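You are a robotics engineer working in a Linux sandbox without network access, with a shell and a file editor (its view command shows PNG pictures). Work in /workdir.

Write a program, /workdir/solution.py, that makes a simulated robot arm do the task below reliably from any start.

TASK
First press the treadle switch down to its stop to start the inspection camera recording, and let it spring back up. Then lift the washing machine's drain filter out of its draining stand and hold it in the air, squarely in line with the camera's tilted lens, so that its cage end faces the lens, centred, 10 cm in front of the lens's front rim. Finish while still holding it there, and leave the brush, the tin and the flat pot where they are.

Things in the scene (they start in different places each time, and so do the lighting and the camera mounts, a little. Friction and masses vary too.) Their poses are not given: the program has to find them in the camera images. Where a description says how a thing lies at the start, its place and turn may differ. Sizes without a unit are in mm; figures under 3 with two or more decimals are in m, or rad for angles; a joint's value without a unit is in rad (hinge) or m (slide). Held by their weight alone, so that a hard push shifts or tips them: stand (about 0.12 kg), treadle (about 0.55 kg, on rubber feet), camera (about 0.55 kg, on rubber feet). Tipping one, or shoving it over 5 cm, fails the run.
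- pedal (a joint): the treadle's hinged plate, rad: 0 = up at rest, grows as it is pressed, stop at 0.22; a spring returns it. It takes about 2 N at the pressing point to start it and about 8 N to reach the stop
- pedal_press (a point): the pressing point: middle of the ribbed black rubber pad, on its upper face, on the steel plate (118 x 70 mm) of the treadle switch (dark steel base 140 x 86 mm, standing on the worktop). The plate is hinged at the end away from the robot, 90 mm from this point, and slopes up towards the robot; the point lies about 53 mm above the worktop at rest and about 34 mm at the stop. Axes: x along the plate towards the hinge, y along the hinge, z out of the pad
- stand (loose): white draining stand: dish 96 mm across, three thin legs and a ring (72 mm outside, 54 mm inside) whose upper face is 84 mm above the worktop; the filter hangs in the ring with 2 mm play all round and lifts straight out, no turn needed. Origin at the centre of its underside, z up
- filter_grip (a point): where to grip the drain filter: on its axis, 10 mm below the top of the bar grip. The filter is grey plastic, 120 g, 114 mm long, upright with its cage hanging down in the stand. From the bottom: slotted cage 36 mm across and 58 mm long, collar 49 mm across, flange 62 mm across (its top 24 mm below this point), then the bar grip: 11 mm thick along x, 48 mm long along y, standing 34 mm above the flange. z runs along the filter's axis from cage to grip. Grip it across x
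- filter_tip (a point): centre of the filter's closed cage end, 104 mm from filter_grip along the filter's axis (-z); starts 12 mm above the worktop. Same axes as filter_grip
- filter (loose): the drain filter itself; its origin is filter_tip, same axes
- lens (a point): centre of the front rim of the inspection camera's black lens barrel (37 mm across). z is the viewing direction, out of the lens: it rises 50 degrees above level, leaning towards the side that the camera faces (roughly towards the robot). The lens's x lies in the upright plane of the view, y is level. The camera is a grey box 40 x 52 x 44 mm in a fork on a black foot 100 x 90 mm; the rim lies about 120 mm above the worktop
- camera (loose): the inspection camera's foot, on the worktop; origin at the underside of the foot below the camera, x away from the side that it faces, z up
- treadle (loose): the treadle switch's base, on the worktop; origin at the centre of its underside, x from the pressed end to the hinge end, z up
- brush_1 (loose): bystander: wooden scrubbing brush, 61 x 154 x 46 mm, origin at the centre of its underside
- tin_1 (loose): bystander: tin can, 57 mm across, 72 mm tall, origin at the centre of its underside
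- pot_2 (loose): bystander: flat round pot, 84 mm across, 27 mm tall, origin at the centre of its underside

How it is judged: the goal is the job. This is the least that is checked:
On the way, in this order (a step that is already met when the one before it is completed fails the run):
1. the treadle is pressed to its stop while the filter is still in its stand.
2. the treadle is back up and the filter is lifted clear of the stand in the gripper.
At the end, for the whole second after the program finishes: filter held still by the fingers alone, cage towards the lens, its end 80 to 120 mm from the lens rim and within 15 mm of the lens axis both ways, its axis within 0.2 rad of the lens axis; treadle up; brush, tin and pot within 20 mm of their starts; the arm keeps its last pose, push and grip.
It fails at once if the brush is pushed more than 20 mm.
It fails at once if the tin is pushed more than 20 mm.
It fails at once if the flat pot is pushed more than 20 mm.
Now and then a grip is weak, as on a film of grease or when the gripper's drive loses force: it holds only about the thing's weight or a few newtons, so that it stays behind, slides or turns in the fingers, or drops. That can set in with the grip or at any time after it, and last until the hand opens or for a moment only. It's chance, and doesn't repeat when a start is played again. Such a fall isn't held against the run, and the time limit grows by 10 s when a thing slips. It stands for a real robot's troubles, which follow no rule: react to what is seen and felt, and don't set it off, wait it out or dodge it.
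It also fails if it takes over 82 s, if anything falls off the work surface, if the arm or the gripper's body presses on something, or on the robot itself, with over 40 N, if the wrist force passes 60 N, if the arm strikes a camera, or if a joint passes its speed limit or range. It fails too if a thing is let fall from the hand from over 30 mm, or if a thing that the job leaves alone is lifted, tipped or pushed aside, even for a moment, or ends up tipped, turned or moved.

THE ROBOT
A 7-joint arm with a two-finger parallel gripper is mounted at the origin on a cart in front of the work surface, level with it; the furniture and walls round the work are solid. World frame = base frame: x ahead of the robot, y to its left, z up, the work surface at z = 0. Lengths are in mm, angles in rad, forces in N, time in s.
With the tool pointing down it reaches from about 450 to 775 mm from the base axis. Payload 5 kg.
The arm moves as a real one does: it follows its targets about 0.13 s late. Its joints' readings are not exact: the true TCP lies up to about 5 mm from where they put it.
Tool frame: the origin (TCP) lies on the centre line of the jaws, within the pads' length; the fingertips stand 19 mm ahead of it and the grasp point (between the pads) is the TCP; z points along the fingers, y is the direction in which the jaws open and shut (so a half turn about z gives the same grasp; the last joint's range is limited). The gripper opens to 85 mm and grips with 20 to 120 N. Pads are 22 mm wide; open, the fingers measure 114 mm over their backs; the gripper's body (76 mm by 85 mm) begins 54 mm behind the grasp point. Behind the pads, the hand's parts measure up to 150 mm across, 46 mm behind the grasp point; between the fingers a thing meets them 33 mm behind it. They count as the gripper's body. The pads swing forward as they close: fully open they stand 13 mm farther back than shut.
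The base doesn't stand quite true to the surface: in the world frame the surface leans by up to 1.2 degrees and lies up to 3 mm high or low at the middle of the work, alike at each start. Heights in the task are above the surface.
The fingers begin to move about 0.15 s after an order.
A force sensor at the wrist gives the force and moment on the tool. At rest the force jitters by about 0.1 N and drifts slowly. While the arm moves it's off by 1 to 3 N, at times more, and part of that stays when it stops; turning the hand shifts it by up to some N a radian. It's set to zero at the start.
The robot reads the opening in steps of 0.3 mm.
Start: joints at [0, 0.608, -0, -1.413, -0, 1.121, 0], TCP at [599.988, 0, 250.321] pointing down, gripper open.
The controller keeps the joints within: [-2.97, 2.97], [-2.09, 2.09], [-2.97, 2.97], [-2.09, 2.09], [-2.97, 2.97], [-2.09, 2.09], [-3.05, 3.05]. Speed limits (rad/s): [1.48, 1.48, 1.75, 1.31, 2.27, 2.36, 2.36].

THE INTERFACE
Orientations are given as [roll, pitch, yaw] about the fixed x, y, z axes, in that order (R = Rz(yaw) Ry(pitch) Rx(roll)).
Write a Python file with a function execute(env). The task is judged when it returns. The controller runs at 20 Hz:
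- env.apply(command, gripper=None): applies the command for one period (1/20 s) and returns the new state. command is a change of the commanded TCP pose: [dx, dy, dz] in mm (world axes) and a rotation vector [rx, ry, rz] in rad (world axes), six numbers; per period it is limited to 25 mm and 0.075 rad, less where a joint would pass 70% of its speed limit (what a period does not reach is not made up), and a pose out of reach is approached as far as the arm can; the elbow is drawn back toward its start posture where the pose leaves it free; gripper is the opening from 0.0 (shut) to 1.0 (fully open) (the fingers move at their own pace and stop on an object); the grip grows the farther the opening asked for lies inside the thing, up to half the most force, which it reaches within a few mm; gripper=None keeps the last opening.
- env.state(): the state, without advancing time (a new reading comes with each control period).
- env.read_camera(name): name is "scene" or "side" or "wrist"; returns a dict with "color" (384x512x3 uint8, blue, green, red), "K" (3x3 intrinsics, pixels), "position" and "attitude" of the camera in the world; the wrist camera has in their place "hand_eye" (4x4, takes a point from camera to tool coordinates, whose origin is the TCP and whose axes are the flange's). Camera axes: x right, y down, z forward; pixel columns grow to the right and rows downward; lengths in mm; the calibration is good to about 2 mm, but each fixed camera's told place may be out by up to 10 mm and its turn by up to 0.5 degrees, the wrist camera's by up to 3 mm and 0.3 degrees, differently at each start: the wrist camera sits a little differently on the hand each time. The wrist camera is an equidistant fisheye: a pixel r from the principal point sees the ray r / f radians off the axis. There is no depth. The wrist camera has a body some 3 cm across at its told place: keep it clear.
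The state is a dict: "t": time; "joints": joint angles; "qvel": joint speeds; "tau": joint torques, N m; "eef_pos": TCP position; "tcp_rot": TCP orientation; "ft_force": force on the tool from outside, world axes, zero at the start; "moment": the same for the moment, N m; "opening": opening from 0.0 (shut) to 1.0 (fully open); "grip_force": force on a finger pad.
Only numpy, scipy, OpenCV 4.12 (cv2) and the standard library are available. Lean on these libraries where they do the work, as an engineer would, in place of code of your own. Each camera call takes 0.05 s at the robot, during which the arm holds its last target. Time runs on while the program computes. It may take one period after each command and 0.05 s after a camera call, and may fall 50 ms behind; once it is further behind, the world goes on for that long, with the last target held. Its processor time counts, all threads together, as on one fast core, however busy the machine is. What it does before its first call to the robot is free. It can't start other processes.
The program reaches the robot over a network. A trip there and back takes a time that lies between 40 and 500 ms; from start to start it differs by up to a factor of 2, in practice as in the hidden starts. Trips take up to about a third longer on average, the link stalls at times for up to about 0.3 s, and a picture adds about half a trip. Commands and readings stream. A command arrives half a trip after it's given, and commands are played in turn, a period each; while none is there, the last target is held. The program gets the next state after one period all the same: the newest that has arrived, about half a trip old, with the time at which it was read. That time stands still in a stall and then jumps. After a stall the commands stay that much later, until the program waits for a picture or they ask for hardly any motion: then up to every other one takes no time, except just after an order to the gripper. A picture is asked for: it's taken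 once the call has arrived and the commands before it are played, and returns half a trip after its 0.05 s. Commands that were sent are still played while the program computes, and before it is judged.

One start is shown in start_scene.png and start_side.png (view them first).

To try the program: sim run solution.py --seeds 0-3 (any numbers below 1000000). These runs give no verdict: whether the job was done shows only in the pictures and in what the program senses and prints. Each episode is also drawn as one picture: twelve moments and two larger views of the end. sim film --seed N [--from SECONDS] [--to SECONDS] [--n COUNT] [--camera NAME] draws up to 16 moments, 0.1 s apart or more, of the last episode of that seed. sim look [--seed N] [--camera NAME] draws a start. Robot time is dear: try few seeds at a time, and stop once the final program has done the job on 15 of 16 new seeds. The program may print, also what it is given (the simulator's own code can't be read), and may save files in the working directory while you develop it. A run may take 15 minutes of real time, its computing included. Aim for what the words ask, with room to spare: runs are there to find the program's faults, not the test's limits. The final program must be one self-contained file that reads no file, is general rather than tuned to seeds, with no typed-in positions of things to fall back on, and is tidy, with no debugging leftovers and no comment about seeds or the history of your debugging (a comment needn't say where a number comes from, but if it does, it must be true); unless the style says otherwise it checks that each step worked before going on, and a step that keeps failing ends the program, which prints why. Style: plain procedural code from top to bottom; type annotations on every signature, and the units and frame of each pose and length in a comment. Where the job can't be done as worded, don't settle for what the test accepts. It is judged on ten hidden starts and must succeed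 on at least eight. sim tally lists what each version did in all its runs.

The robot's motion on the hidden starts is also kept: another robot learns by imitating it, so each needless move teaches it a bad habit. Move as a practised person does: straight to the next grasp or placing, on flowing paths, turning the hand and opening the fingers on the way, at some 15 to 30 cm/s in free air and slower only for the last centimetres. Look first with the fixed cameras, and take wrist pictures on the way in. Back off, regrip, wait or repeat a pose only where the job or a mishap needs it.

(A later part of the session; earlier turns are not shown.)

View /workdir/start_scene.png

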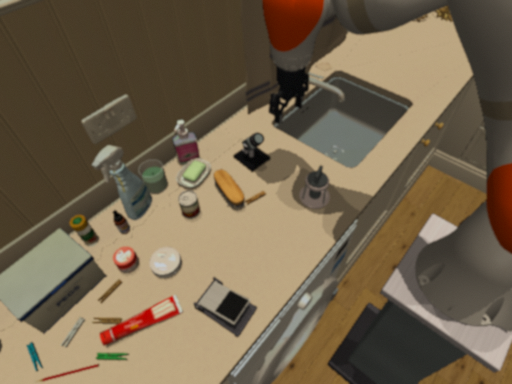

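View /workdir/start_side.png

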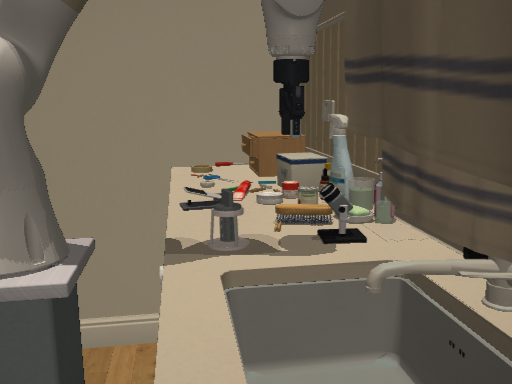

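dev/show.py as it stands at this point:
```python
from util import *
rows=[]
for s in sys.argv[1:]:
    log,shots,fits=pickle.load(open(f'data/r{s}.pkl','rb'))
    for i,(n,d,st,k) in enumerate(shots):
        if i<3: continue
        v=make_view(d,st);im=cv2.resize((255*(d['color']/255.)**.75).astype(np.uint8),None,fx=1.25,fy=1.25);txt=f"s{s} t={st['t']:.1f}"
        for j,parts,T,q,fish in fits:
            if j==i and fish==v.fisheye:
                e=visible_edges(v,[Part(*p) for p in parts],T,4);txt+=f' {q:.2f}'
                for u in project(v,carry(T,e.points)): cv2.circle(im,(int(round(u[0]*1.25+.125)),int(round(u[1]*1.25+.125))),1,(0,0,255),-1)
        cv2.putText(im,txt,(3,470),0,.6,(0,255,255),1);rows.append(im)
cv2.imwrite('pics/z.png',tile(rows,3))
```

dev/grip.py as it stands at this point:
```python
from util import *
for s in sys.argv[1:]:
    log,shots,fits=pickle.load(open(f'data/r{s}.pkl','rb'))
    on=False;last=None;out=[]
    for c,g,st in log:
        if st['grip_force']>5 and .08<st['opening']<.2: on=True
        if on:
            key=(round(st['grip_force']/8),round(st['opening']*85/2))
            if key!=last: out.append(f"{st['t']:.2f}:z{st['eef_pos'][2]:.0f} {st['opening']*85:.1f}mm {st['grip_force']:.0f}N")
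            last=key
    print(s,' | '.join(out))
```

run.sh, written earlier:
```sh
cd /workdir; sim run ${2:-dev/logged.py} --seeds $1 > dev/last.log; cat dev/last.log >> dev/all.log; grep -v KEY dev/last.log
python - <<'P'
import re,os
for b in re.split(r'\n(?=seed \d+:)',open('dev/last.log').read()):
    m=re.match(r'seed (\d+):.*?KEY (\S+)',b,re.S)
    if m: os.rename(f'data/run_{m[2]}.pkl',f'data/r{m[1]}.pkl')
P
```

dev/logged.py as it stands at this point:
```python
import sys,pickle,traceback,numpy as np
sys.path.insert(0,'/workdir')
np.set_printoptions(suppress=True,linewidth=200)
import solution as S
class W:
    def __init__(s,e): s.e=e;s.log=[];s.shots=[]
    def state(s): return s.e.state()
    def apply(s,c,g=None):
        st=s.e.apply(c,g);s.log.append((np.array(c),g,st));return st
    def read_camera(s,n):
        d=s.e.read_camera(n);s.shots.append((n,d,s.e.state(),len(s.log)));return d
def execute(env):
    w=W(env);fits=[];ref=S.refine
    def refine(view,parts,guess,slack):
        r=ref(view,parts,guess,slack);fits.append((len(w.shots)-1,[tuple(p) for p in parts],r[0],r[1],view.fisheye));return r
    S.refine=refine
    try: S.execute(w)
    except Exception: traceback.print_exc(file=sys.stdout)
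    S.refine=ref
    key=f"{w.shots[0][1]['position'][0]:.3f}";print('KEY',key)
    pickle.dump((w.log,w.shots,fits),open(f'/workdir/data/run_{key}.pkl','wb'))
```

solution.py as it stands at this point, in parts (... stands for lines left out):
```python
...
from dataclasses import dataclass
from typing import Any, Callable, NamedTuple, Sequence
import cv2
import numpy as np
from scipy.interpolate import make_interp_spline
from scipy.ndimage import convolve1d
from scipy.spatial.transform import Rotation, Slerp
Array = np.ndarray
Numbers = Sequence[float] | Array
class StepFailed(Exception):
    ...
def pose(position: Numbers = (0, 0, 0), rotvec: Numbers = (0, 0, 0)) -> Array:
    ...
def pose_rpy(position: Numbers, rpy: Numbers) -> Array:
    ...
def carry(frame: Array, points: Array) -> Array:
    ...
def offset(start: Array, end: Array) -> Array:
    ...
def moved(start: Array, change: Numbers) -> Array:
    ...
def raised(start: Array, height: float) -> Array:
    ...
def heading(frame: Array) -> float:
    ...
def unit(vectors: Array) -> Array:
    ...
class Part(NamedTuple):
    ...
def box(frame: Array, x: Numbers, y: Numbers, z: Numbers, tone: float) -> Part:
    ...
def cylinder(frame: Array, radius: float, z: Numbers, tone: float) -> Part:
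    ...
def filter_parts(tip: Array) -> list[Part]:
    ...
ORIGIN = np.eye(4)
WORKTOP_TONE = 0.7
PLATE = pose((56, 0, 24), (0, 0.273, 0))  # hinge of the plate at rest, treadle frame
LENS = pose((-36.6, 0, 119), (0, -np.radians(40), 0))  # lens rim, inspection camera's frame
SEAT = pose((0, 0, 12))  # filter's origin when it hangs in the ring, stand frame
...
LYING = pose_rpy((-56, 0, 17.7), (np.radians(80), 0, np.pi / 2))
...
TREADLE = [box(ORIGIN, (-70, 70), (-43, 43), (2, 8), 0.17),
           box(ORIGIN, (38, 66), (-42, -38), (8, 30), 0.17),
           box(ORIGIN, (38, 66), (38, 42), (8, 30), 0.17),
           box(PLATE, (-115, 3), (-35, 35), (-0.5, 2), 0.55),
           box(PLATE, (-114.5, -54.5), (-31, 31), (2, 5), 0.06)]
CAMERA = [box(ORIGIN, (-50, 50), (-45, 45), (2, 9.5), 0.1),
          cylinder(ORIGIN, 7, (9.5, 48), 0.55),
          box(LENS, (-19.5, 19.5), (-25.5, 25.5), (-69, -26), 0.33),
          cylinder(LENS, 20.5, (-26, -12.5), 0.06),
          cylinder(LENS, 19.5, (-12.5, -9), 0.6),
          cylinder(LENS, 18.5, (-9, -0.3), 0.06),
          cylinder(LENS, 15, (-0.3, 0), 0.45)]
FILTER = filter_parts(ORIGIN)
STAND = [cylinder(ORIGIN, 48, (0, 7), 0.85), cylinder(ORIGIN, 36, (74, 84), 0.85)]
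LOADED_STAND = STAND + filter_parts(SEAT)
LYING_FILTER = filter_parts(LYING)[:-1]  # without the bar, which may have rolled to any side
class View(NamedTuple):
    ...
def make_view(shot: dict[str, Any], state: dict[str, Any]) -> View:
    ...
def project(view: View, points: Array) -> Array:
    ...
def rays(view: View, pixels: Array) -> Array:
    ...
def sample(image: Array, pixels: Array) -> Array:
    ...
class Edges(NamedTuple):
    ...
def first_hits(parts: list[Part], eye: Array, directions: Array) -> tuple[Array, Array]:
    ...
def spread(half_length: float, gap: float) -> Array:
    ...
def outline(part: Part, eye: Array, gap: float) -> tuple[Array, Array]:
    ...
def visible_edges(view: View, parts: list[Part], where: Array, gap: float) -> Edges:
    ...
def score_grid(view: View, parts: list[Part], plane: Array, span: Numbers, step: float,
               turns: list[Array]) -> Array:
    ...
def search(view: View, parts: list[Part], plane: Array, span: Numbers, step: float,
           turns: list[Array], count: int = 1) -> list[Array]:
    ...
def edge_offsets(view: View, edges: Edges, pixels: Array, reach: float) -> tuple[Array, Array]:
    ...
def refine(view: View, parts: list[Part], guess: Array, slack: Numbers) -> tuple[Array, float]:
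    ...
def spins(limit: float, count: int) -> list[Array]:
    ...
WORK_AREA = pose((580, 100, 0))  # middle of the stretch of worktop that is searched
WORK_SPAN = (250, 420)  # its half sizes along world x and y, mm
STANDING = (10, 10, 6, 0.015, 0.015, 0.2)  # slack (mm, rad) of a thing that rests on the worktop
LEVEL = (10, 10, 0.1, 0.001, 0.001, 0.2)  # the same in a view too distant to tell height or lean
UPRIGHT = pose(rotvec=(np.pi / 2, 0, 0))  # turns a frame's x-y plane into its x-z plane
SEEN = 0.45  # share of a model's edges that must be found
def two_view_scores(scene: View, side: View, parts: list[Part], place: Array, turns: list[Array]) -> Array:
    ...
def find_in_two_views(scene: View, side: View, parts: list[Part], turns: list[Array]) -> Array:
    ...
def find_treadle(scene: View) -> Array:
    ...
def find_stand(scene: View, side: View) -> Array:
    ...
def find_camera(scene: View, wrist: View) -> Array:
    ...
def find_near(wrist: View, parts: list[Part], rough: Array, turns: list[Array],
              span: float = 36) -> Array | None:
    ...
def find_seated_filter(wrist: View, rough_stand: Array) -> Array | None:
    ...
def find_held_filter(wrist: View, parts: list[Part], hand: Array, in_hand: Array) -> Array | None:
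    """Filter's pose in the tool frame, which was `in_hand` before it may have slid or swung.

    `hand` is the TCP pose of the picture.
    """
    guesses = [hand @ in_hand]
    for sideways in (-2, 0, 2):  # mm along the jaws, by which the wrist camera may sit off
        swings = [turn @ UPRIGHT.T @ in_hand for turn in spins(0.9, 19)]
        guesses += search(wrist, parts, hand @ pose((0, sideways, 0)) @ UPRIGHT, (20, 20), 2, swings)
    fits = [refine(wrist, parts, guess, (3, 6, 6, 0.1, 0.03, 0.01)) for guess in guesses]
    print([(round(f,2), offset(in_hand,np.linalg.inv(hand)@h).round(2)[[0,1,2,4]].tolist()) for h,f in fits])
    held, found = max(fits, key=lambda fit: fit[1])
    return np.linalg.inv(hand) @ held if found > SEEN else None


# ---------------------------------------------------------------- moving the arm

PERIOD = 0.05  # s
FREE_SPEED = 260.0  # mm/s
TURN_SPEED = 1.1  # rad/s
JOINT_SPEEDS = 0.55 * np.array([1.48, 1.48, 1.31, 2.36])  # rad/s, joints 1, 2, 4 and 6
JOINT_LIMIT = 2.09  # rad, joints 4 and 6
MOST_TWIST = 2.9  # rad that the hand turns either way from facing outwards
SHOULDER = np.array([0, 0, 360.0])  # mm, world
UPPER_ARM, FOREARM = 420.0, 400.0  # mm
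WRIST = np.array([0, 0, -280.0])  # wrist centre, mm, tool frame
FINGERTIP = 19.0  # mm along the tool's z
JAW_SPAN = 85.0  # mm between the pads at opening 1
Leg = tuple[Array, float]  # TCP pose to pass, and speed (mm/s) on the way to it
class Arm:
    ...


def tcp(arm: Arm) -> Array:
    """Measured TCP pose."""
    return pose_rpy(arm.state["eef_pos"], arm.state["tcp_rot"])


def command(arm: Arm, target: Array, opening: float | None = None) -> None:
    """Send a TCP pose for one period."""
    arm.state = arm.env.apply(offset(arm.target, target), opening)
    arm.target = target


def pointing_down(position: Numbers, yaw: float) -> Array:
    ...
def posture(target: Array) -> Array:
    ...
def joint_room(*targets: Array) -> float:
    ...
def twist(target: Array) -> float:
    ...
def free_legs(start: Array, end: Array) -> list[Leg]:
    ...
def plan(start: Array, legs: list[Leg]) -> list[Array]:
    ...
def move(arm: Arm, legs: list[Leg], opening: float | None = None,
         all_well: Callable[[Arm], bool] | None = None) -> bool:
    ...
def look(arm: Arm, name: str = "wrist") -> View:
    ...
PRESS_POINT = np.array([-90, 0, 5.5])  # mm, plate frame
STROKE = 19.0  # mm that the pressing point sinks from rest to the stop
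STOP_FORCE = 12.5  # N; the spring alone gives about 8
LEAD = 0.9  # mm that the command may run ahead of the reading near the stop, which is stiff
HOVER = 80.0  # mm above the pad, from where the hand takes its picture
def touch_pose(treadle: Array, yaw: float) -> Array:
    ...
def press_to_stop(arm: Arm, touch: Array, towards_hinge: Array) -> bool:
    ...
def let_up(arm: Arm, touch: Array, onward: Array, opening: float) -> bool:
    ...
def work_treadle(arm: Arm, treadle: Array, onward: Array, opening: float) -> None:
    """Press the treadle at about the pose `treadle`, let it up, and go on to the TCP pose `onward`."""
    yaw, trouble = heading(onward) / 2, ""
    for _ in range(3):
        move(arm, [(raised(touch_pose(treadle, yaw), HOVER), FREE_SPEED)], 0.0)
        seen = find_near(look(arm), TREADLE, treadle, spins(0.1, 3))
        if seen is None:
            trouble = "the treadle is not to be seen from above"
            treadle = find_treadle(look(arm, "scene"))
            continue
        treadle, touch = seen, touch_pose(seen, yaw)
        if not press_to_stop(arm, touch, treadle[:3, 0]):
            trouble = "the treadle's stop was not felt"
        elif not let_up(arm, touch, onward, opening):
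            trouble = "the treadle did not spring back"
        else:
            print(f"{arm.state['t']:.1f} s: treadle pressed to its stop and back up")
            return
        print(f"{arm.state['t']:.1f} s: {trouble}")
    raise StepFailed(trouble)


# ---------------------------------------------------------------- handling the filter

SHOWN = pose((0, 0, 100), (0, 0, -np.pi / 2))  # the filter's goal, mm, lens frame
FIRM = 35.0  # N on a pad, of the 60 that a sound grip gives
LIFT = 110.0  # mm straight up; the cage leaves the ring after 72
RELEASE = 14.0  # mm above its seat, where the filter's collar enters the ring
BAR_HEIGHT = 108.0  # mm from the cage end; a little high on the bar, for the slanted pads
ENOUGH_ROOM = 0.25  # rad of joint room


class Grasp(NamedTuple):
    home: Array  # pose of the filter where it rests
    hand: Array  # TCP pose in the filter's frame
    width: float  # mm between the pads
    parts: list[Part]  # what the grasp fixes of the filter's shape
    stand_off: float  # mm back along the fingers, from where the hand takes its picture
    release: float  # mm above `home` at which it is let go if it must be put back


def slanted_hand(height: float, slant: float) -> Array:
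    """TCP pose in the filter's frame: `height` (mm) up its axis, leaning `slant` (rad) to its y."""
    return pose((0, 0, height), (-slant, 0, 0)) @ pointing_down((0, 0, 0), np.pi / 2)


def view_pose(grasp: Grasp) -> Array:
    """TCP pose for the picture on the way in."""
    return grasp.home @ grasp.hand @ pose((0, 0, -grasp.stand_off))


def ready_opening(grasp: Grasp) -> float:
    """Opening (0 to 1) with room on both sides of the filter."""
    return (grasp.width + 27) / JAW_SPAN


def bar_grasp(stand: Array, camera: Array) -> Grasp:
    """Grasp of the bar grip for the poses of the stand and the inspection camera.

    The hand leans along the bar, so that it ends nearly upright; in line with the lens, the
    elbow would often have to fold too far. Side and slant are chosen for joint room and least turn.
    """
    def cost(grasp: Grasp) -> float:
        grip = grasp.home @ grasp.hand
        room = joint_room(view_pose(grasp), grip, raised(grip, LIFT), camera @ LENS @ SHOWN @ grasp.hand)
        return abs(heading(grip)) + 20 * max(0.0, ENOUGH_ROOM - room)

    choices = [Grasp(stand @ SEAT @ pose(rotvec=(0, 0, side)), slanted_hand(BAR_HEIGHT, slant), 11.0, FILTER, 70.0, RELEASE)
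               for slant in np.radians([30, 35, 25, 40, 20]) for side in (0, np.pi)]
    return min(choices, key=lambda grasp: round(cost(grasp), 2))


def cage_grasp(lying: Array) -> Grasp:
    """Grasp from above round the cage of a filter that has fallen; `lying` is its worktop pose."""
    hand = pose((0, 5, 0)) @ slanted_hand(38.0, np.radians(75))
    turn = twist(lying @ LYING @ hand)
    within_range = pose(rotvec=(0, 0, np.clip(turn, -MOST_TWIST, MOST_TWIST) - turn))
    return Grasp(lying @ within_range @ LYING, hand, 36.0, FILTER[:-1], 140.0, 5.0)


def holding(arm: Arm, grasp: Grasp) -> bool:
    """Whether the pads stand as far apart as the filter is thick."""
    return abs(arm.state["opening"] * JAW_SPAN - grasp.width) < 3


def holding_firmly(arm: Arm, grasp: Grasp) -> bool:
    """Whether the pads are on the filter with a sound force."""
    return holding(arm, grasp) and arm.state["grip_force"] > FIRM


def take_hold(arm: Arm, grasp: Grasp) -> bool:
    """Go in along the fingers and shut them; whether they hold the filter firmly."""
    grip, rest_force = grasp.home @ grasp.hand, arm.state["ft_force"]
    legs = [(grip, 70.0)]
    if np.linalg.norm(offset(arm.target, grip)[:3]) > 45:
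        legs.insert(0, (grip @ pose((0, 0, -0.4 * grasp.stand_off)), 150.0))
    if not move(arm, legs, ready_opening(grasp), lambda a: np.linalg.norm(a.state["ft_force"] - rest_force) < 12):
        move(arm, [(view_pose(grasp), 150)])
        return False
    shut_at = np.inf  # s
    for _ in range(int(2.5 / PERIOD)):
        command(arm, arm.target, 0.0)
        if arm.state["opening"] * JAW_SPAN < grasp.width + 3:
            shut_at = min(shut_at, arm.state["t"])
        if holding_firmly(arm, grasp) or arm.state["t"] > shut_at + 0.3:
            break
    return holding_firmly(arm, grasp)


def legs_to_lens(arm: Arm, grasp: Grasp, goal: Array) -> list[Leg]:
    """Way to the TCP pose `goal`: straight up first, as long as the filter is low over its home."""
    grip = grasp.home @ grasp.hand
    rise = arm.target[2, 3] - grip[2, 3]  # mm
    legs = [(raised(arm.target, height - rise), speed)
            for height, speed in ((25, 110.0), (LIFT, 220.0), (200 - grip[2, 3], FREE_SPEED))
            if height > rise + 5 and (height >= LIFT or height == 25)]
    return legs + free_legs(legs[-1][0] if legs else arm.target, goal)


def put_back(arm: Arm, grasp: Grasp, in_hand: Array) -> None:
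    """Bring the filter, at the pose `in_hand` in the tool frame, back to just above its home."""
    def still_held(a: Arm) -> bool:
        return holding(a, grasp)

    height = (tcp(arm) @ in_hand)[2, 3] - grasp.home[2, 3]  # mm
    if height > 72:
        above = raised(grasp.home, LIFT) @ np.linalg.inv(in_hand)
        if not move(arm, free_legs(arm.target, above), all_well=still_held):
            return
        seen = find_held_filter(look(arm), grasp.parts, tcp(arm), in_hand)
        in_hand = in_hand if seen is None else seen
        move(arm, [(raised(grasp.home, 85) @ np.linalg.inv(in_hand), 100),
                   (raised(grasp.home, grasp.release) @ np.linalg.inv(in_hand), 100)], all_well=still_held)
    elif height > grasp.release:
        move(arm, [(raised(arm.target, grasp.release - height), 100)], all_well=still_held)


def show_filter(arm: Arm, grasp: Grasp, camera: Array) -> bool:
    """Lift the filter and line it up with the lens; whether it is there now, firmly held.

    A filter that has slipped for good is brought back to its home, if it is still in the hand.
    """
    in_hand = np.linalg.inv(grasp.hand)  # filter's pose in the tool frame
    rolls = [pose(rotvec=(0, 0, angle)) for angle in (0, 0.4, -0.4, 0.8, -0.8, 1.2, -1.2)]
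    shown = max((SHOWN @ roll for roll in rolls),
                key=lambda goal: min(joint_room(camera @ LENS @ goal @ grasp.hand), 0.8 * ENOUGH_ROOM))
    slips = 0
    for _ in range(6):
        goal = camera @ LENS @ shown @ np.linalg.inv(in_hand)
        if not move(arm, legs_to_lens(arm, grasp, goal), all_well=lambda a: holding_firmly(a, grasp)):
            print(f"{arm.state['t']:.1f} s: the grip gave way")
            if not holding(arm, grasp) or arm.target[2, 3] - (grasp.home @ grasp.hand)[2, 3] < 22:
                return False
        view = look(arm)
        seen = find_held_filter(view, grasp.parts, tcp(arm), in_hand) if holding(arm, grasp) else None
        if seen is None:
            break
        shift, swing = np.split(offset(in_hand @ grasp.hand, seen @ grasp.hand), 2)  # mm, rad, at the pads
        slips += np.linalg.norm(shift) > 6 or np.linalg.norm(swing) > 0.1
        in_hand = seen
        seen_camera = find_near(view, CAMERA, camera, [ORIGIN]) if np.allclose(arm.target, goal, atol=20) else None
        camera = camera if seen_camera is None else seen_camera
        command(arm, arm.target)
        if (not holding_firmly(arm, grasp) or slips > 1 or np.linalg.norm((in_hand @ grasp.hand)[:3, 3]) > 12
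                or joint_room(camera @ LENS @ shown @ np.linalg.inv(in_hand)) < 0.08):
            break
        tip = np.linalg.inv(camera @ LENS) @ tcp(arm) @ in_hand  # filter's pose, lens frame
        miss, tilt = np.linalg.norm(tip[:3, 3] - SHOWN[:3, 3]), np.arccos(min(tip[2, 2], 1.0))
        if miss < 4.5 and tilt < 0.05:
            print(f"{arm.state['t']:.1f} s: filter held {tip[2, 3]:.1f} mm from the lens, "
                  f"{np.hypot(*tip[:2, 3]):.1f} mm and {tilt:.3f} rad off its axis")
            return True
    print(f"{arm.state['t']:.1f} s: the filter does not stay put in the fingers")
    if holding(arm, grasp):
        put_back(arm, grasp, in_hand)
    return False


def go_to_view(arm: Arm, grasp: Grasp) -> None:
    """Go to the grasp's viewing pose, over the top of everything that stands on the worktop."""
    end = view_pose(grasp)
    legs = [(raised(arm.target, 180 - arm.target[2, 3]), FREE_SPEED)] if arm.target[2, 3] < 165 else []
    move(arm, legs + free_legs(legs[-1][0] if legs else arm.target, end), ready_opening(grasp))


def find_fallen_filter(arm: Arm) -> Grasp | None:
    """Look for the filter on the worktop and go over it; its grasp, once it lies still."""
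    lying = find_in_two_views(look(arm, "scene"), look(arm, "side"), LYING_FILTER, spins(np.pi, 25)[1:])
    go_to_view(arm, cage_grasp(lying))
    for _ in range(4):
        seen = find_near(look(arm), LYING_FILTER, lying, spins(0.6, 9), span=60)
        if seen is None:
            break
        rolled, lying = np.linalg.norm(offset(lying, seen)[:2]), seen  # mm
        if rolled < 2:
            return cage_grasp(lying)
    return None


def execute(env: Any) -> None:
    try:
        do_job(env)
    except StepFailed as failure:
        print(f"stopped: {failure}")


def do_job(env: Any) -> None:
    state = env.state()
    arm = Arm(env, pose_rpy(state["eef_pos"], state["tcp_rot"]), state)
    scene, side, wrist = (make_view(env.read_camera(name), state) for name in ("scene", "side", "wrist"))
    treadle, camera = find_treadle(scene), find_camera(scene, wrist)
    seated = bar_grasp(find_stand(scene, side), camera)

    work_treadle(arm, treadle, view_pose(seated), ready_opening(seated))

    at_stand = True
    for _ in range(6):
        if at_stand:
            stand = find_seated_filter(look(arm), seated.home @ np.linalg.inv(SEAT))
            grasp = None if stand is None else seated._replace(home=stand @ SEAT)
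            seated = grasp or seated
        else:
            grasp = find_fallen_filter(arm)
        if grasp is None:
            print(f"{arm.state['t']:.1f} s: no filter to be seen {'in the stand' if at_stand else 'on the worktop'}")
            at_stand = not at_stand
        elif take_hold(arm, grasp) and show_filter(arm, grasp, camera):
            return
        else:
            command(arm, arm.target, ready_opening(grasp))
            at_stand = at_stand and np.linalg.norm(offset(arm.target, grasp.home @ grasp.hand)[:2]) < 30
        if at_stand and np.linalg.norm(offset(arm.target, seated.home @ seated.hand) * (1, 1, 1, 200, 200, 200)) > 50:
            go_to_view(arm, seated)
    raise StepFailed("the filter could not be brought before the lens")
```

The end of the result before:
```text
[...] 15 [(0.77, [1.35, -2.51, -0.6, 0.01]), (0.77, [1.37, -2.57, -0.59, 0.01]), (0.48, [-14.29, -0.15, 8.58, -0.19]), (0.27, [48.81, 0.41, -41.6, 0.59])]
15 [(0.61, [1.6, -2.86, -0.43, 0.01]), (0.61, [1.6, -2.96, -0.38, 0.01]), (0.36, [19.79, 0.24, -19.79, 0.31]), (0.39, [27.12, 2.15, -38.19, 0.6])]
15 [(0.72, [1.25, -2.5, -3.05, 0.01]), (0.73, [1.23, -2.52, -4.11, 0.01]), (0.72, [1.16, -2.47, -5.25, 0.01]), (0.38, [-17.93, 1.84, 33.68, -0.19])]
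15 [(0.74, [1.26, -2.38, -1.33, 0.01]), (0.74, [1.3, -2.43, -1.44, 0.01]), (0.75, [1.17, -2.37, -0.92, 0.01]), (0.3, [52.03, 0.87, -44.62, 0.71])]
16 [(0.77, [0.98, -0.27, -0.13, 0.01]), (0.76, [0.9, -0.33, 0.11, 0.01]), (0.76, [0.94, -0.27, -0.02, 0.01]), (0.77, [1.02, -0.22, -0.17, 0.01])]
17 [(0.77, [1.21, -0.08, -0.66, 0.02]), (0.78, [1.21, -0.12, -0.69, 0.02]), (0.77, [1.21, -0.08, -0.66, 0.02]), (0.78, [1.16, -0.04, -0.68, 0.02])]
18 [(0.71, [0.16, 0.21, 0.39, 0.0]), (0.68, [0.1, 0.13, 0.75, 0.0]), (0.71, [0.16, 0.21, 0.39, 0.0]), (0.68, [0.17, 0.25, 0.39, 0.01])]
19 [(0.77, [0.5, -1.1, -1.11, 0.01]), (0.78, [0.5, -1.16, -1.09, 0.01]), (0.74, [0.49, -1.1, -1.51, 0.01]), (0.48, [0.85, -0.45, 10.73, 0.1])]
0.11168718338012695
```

```bash
cd /workdir; python - <<'E'
s=open('solution.py').read()
a=s.index('    guesses = [hand @ in_hand]');b=s.index('# ---------------------------------------------------------------- moving the arm')
s=s[:a]+'''    swings = [turn @ UPRIGHT.T @ in_hand for turn in spins(0.9, 19)]
    guesses = [hand @ in_hand]
    for sideways in (-2, 0, 2):  # mm along the jaws, by which the wrist camera may sit off
        guesses += search(wrist, parts, hand @ pose((0, sideways, 0)) @ UPRIGHT, (20, 20), 2, swings)
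    fits = [refine(wrist, parts, guess, (3, 6, 6, 0.1, 0.03, 0.01)) for guess in guesses]
    held, found = max(fits, key=lambda fit: fit[1])
    if found < SEEN:
        return None
    return np.linalg.inv(hand) @ (held if found > fits[0][1] + 0.05 else fits[0][0])


'''+s[b:]
a=s.index('class Grasp(NamedTuple)')
s=s[:a]+'''class Grasp(NamedTuple):
    in_stand: bool  # by the bar out of the stand, or else by the cage off the worktop
    home: Array  # pose of the filter where it rests
    hand: Array  # TCP pose in the filter's frame
    width: float  # mm between the pads
    stand_off: float  # mm back along the fingers, from where the hand takes its picture
    release: float  # mm above `home` at which the filter is let go if it must be put back


def slanted_hand(height: float, slant: float) -> Array:
    """TCP pose in the filter's frame: `height` (mm) up its axis, leaning `slant` (rad) to its y."""
    return pose((0, 0, height), (-slant, 0, 0)) @ pointing_down((0, 0, 0), np.pi / 2)


def grip_pose(grasp: Grasp) -> Array:
    """TCP pose at which the fingers shut."""
    return grasp.home @ grasp.hand


def view_pose(grasp: Grasp) -> Array:
    """TCP pose for the picture on the way in."""
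    return grip_pose(grasp) @ pose((0, 0, -grasp.stand_off))


def ready_opening(grasp: Grasp) -> float:
    """Opening (0 to 1) with room on both sides of the filter."""
    return (grasp.width + 27) / JAW_SPAN


def bar_grasp(stand: Array, camera: Array) -> Grasp:
    """Grasp of the bar grip, for the poses of the stand and the inspection camera.

    The hand leans along the bar, so that it ends nearly upright; in line with the lens, the
    elbow would often have to fold too far. Side and slant are chosen for joint room and least turn.
    """
    def cost(grasp: Grasp) -> float:
        grip = grip_pose(grasp)
        room = joint_room(view_pose(grasp), grip, raised(grip, LIFT), camera @ LENS @ SHOWN @ grasp.hand)
        return round(abs(heading(grip)) + 20 * max(0.0, ENOUGH_ROOM - room), 2)

    homes = [stand @ SEAT @ pose(rotvec=(0, 0, side)) for side in (0, np.pi)]
    hands = [slanted_hand(BAR_HEIGHT, slant) for slant in np.radians([30, 35, 25, 40, 20])]
    return min((Grasp(True, home, hand, 11.0, 70.0, RELEASE) for hand in hands for home in homes), key=cost)


def cage_grasp(lying: Array) -> Grasp:
    """Grasp from above round the cage of a fallen filter; `lying` is its pose on the worktop."""
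    hand = pose((0, 5, 0)) @ slanted_hand(38.0, np.radians(75))
    turn = twist(lying @ LYING @ hand)
    within_range = pose(rotvec=(0, 0, np.clip(turn, -MOST_TWIST, MOST_TWIST) - turn))
    return Grasp(False, lying @ within_range @ LYING, hand, 36.0, 140.0, 5.0)


def holding(arm: Arm, grasp: Grasp) -> bool:
    """Whether the pads stand as far apart as the filter is thick."""
    return abs(arm.state["opening"] * JAW_SPAN - grasp.width) < 3


def holding_firmly(arm: Arm, grasp: Grasp) -> bool:
    """Whether the pads are on the filter with a sound force."""
    return holding(arm, grasp) and arm.state["grip_force"] > FIRM


def sight_at_home(arm: Arm, grasp: Grasp) -> Grasp | None:
    """The grasp made exact by the wrist camera, if the filter is at rest about where expected."""
    if grasp.in_stand:
        stand = find_seated_filter(look(arm), grasp.home @ np.linalg.inv(SEAT))
        return None if stand is None else grasp._replace(home=stand @ SEAT)
    lying = grasp.home @ np.linalg.inv(LYING)
    for _ in range(6):  # it may still be rolling
        seen = find_near(look(arm), LYING_FILTER, lying, spins(0.6, 9), span=60)
        if seen is None:
            break
        rolled, lying = np.linalg.norm(offset(lying, seen)[:2]), seen  # mm
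        if rolled < 2:
            return cage_grasp(lying)
    return None


def sight_in_hand(arm: Arm, wrist: View, grasp: Grasp, in_hand: Array) -> Array | None:
    """Filter's pose in the tool frame, last known as `in_hand`, if it is still between the pads."""
    parts = FILTER if grasp.in_stand else FILTER[:-1]
    return find_held_filter(wrist, parts, tcp(arm), in_hand) if holding(arm, grasp) else None


def take_hold(arm: Arm, grasp: Grasp) -> bool:
    """Go in along the fingers and shut them; whether they hold the filter firmly."""
    grip, rest_force = grip_pose(grasp), arm.state["ft_force"]
    legs = [(grip, 70.0)]
    if np.linalg.norm(offset(arm.target, grip)[:3]) > 45:
        legs.insert(0, (grip @ pose((0, 0, -0.4 * grasp.stand_off)), 150.0))
    if not move(arm, legs, ready_opening(grasp), lambda a: np.linalg.norm(a.state["ft_force"] - rest_force) < 12):
        report(arm, "the hand met something on its way in")
        move(arm, [(view_pose(grasp), 150.0)])
        return False
    shut_at = np.inf  # s
    for _ in range(int(2.5 / PERIOD)):
        command(arm, arm.target, 0.0)
        if holding_firmly(arm, grasp):
            return True
        if arm.state["opening"] * JAW_SPAN < grasp.width + 3:
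            shut_at = min(shut_at, arm.state["t"])
        if arm.state["t"] > shut_at + 0.3:
            break
    report(arm, "the fingers got no firm hold")
    return False


def let_go(arm: Arm, grasp: Grasp) -> None:
    """Open the fingers until they stand clear of the filter."""
    for _ in range(int(2 / PERIOD)):
        command(arm, arm.target, ready_opening(grasp))
        if arm.state["opening"] * JAW_SPAN > grasp.width + 6:
            return
    raise StepFailed("the fingers do not open")


def legs_to_lens(arm: Arm, grasp: Grasp, goal: Array) -> list[Leg]:
    """Way to the TCP pose `goal`: straight up first, as long as the hand is low."""
    grip_z, z = grip_pose(grasp)[2, 3], arm.target[2, 3]  # mm, world
    rises = ((grip_z + 25, 110.0), (max(grip_z + LIFT, CLEAR_HEIGHT), 220.0))
    legs = [(raised(arm.target, height - z), speed) for height, speed in rises if height > z + 5]
    return legs + free_legs(legs[-1][0] if legs else arm.target, goal)


def put_back(arm: Arm, grasp: Grasp, in_hand: Array) -> None:
    """Bring the filter, at the pose `in_hand` in the tool frame, back to just above its home."""
    def hand_at(height: float) -> Array:  # TCP pose with the filter `height` mm above its home
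        return raised(grasp.home, height) @ np.linalg.inv(in_hand)

    def still_held(now: Arm) -> bool:
        return holding(now, grasp)

    height = (tcp(arm) @ in_hand)[2, 3] - grasp.home[2, 3]  # mm
    if height > RING_DEPTH:
        clear = max(LIFT, CLEAR_HEIGHT - grip_pose(grasp)[2, 3])  # mm
        if move(arm, free_legs(arm.target, hand_at(clear)), all_well=still_held):
            seen = sight_in_hand(arm, look(arm), grasp, in_hand)
            in_hand = in_hand if seen is None else seen
            move(arm, [(hand_at(RING_DEPTH + 15), 120.0), (hand_at(grasp.release), 100.0)], all_well=still_held)
    elif height > grasp.release:
        move(arm, [(raised(arm.target, grasp.release - height), 100.0)], all_well=still_held)


def show_filter(arm: Arm, grasp: Grasp, camera: Array) -> bool:
    """Lift the filter and line it up with the lens; whether it is there now, firmly held.

    If the grip cannot be trusted, the filter is brought back to its home.
    """
    in_hand = np.linalg.inv(grasp.hand)  # filter's pose in the tool frame
    rolls = [SHOWN @ pose(rotvec=(0, 0, angle)) for angle in (0, 0.4, -0.4, 0.8, -0.8, 1.2, -1.2)]
    shown = max(rolls, key=lambda roll: min(joint_room(camera @ LENS @ roll @ grasp.hand), 0.15))
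    slips = 0
    for _ in range(6):
        goal = camera @ LENS @ shown @ np.linalg.inv(in_hand)
        arrived = move(arm, legs_to_lens(arm, grasp, goal), all_well=lambda now: holding_firmly(now, grasp))
        if not arrived:
            report(arm, "the grip gave way")
            if not holding(arm, grasp) or arm.target[2, 3] < grip_pose(grasp)[2, 3] + RELEASE + 8:
                return False
        wrist = look(arm)
        seen = sight_in_hand(arm, wrist, grasp, in_hand)
        if seen is None:
            break
        shift, swing = np.split(offset(in_hand @ grasp.hand, seen @ grasp.hand), 2)  # at the pads; mm, rad
        slips += np.linalg.norm(shift) > 6 or np.linalg.norm(swing) > 0.1
        in_hand = seen
        seen_camera = find_near(wrist, CAMERA, camera, [ORIGIN]) if arrived else None
        camera = camera if seen_camera is None else seen_camera
        command(arm, arm.target)  # for a fresh reading of the grip
        slid = np.linalg.norm((in_hand @ grasp.hand)[:3, 3])  # mm since the grasp
        if (not holding_firmly(arm, grasp) or slips > 1 or slid > 12
                or joint_room(camera @ LENS @ shown @ np.linalg.inv(in_hand)) < 0.08):
            break
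        tip = np.linalg.inv(camera @ LENS) @ tcp(arm) @ in_hand  # filter's pose, lens frame
        miss, tilt = np.linalg.norm(tip[:3, 3] - SHOWN[:3, 3]), np.arccos(min(tip[2, 2], 1.0))
        if miss < 4.5 and tilt < 0.05:
            report(arm, f"filter held {tip[2, 3]:.1f} mm from the lens, "
                        f"{np.hypot(*tip[:2, 3]):.1f} mm and {tilt:.3f} rad off its axis")
            return True
    report(arm, "the filter does not stay put in the fingers")
    if holding(arm, grasp):
        put_back(arm, grasp, in_hand)
    return False


def go_to_view(arm: Arm, grasp: Grasp) -> None:
    """Go to the grasp's viewing pose over the top of things, unless the hand is at the grasp."""
    shift, turn = np.split(offset(arm.target, grip_pose(grasp)), 2)  # mm, rad
    if grasp.in_stand and np.linalg.norm(shift) < 45 and np.linalg.norm(turn) < 0.2:
        return
    z = arm.target[2, 3]  # mm, world
    legs = [(raised(arm.target, CLEAR_HEIGHT - z), FREE_SPEED)] if z < CLEAR_HEIGHT - 30 else []
    move(arm, legs + free_legs(legs[-1][0] if legs else arm.target, view_pose(grasp)), ready_opening(grasp))


def fetch_and_show(arm: Arm, seated: Grasp, camera: Array) -> None:
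    """From the viewing pose of `seated`, take the filter and hold it before the lens.

    After a slip the filter is taken again: where it was put back or stayed, or where it fell.
    """
    grasp = seated
    for _ in range(6):
        exact = sight_at_home(arm, grasp)
        if exact is None:
            report(arm, "no filter to be seen " + ("in the stand" if grasp.in_stand else "on the worktop"))
        else:
            grasp = exact
            if take_hold(arm, grasp) and show_filter(arm, grasp, camera):
                return
            let_go(arm, grasp)
        if exact is None and not grasp.in_stand:
            grasp = seated
        elif exact is None or np.linalg.norm(offset(arm.target, grip_pose(grasp))[:2]) > 60:
            scene, side = look(arm, "scene"), look(arm, "side")
            grasp = cage_grasp(find_in_two_views(scene, side, LYING_FILTER, spins(np.pi, 25)[1:]))
        go_to_view(arm, grasp)
    raise StepFailed("the filter could not be brought before the lens")


# ---------------------------------------------------------------- the job

def execute(env: Any) -> None:
    """Look, press the treadle, then hold the filter before the lens."""
    state = env.state()
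    arm = Arm(env, pose_rpy(state["eef_pos"], state["tcp_rot"]), state)
    try:
        scene, side, wrist = (make_view(env.read_camera(name), state) for name in ("scene", "side", "wrist"))
        treadle, camera = find_treadle(scene), find_camera(scene, wrist)
        grasp = bar_grasp(find_stand(scene, side), camera)
        work_treadle(arm, treadle, view_pose(grasp), ready_opening(grasp))
        fetch_and_show(arm, grasp, camera)
    except StepFailed as failure:
        report(arm, f"stopped: {failure}")
'''
s=s.replace('''LIFT = 110.0  # mm straight up; the cage leaves the ring after 72
''','''RING_DEPTH = 72.0  # mm that the filter must rise to leave the ring
LIFT = 110.0  # mm straight up, with some to spare for a filter that slides
CLEAR_HEIGHT = 200.0  # mm, world; the TCP passes over everything in the work area from here up
''')
s=s.replace('''def command(arm: Arm''','''def report(arm: Arm, news: str) -> None:
    """Print a line with the robot's time."""
    print(f"{arm.state['t']:.1f} s: {news}")


def command(arm: Arm''')
s=s.replace('''print(f"{arm.state['t']:.1f} s: treadle pressed to its stop and back up")''','report(arm, "treadle pressed to its stop and back up")').replace('''print(f"{arm.state['t']:.1f} s: {trouble}")''','report(arm, trouble)')
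open('solution.py','w').write(s)
s=open('dev/logged.py').read()
s=s.replace("""        st=s.e.apply(c,g);""","""        if FAULT: g=s.fault(g)
        st=s.e.apply(c,g);""").replace("class W:","""import json,os
FAULT=json.load(open('/workdir/dev/fault.json')) if os.path.exists('/workdir/dev/fault.json') else None
class W:
    t0=None;done=False
    def fault(s,g):
        # after = s since first firm grip; opening in mm; length in s
        if s.done or not s.log: return g
        st=s.log[-1][2]
        if s.t0 is None and st['grip_force']>40 and st['opening']>.08: s.t0=len(s.log)
        if s.t0 is None: return g
        k=(len(s.log)-s.t0)*.05-FAULT['after']
        if k<0: return g
        if g is not None and g>.2: s.done=True;return g
        if k>=FAULT['length']: s.done=True;return 0.0
        return FAULT['opening']/85""")
open('dev/logged.py','w').write(s)
E
echo '{"after":1.6,"opening":16,"length":0.2}' > dev/fault.json; bash dev/run.sh 13-14; python dev/show.py 13
```

```text
seed 13: ran (16.88 s, 0.68 s of it while the program computed)
  peaks (forces smoothed over 0.04 s; joint_speed as a share of its limit): {'wrist_N': 28.29, 'joint_speed': 0.55}
  printed:
    7.1 s: treadle pressed to its stop and back up
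    9.8 s: the grip gave way
    15.4 s: filter held 101.5 mm from the lens, 3.7 mm and 0.020 rad off its axis
seed 14: ran (28.18 s, 0.92 s of it while the program computed)
  peaks (forces smoothed over 0.04 s; joint_speed as a share of its limit): {'wrist_N': 22.57, 'joint_speed': 0.51}
  printed:
    7.1 s: treadle pressed to its stop and back up
    11.4 s: the grip gave way
    14.7 s: no filter to be seen on the worktop
    17.4 s: no filter to be seen in the stand
    20.6 s: no filter to be seen on the worktop
    22.3 s: no filter to be seen in the stand
    25.3 s: no filter to be seen on the worktop
    26.6 s: stopped: the filter could not be brought before the lens
seed 13 drawn, picture: /workdir/pics/film_43_13.png
seed 14 drawn, picture: /workdir/pics/film_43_14.png
2 run
```

View /workdir/pics/film_43_14.png

```bash
cd /workdir; python dev/grip.py 13 14 | cut -c1-600; python dev/show.py 14
```

View /workdir/pics/z.png

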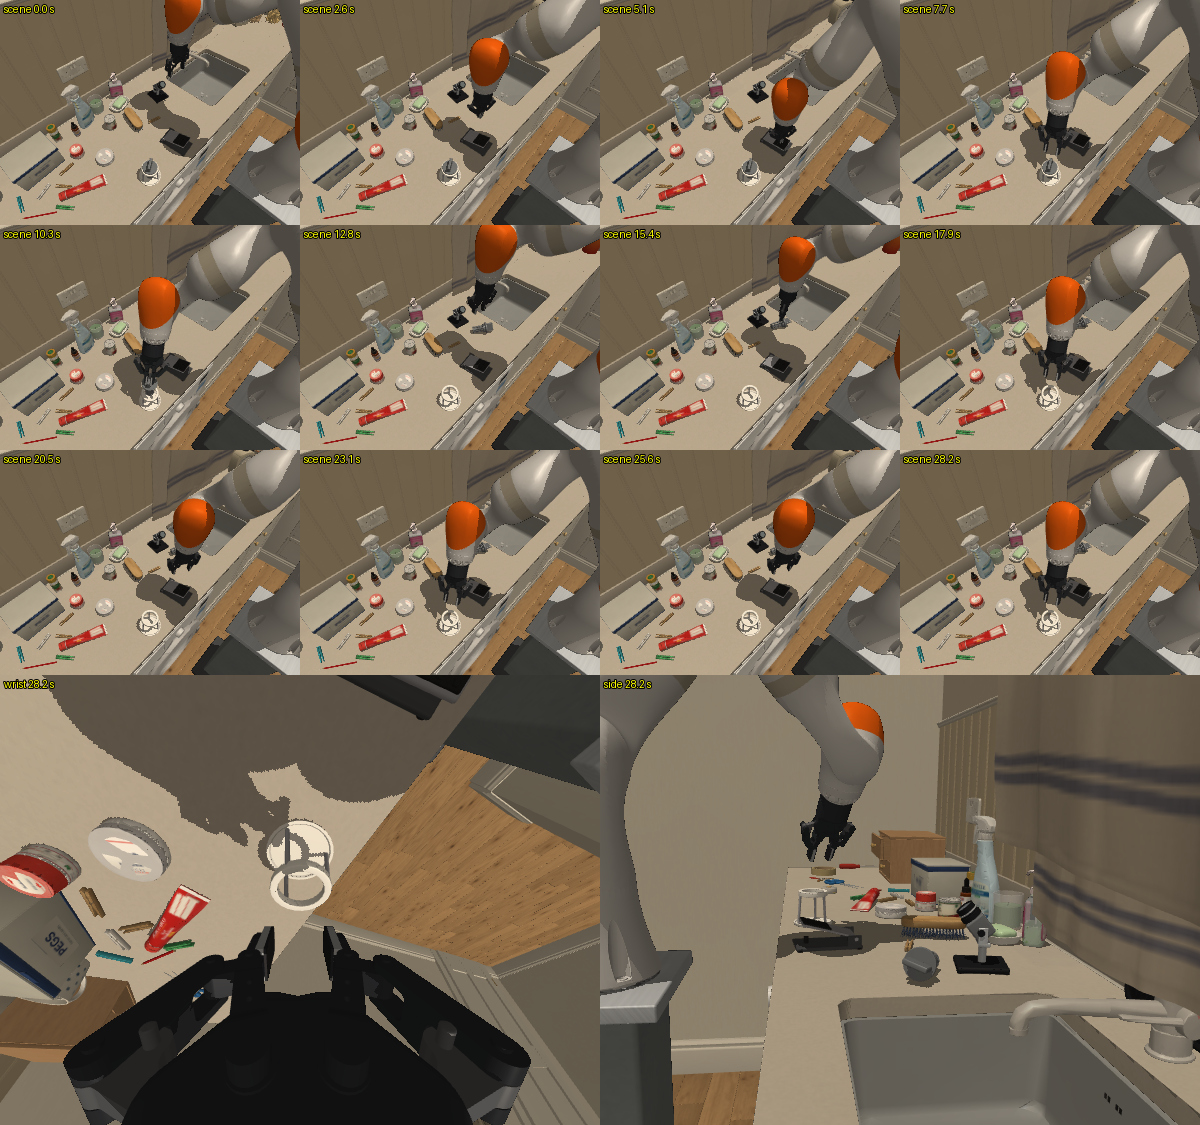

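```text
13 9.43:z121 10.1mm 59N | 9.68:z121 10.6mm 18N | 9.72:z121 10.9mm 3N | 10.23:z133 15.7mm 0N | 10.28:z133 22.8mm 0N | 10.32:z133 27.8mm 0N | 10.38:z133 36.4mm 0N | 10.79:z133 38.1mm 0N | 11.78:z121 35.5mm 0N | 11.82:z121 28.4mm 0N | 11.87:z121 22.2mm 0N | 11.93:z121 16.3mm 0N | 12.07:z121 14.5mm 0N | 12.11:z121 10.1mm 61N | 12.16:z122 10.1mm 59N
14 9.27:z122 10.1mm 60N | 11.29:z257 12.4mm 0N | 11.34:z259 16.0mm 0N | 11.56:z265 11.2mm 0N | 11.61:z267 3.8mm 0N | 11.66:z268 0.3mm 0N | 11.92:z271 5.9mm 0N | 11.97:z271 13.3mm 0N | 11.99:z271 16.8mm 0N | 12.06:z271 26.9mm 0N | 12.12:z271 35.5mm 0N | 12.17:z271 37.8mm 0N | 13.47:z271 40.5mm 0N | 13.51:z270 44.9mm 0N | 13.56:z269 52.3mm 0N | 13.63:z265 62.4mm 0N | 15.04:z169 60.6mm 0N | 15.09:z170 53.5mm 0N | 15.16:z173 43.8mm 0N | 15.19:z176 39.0mm 0N | 15.25:z181 38.1mm 0N | 18.75:z181 41.7mm 0N | 18.80:z180 48.8mm 0N | 18.84:z180 54.7mm 0N | 18.86:z180 57.3mm 0N | 18.94:z179 63.0mm 0N | 20
```

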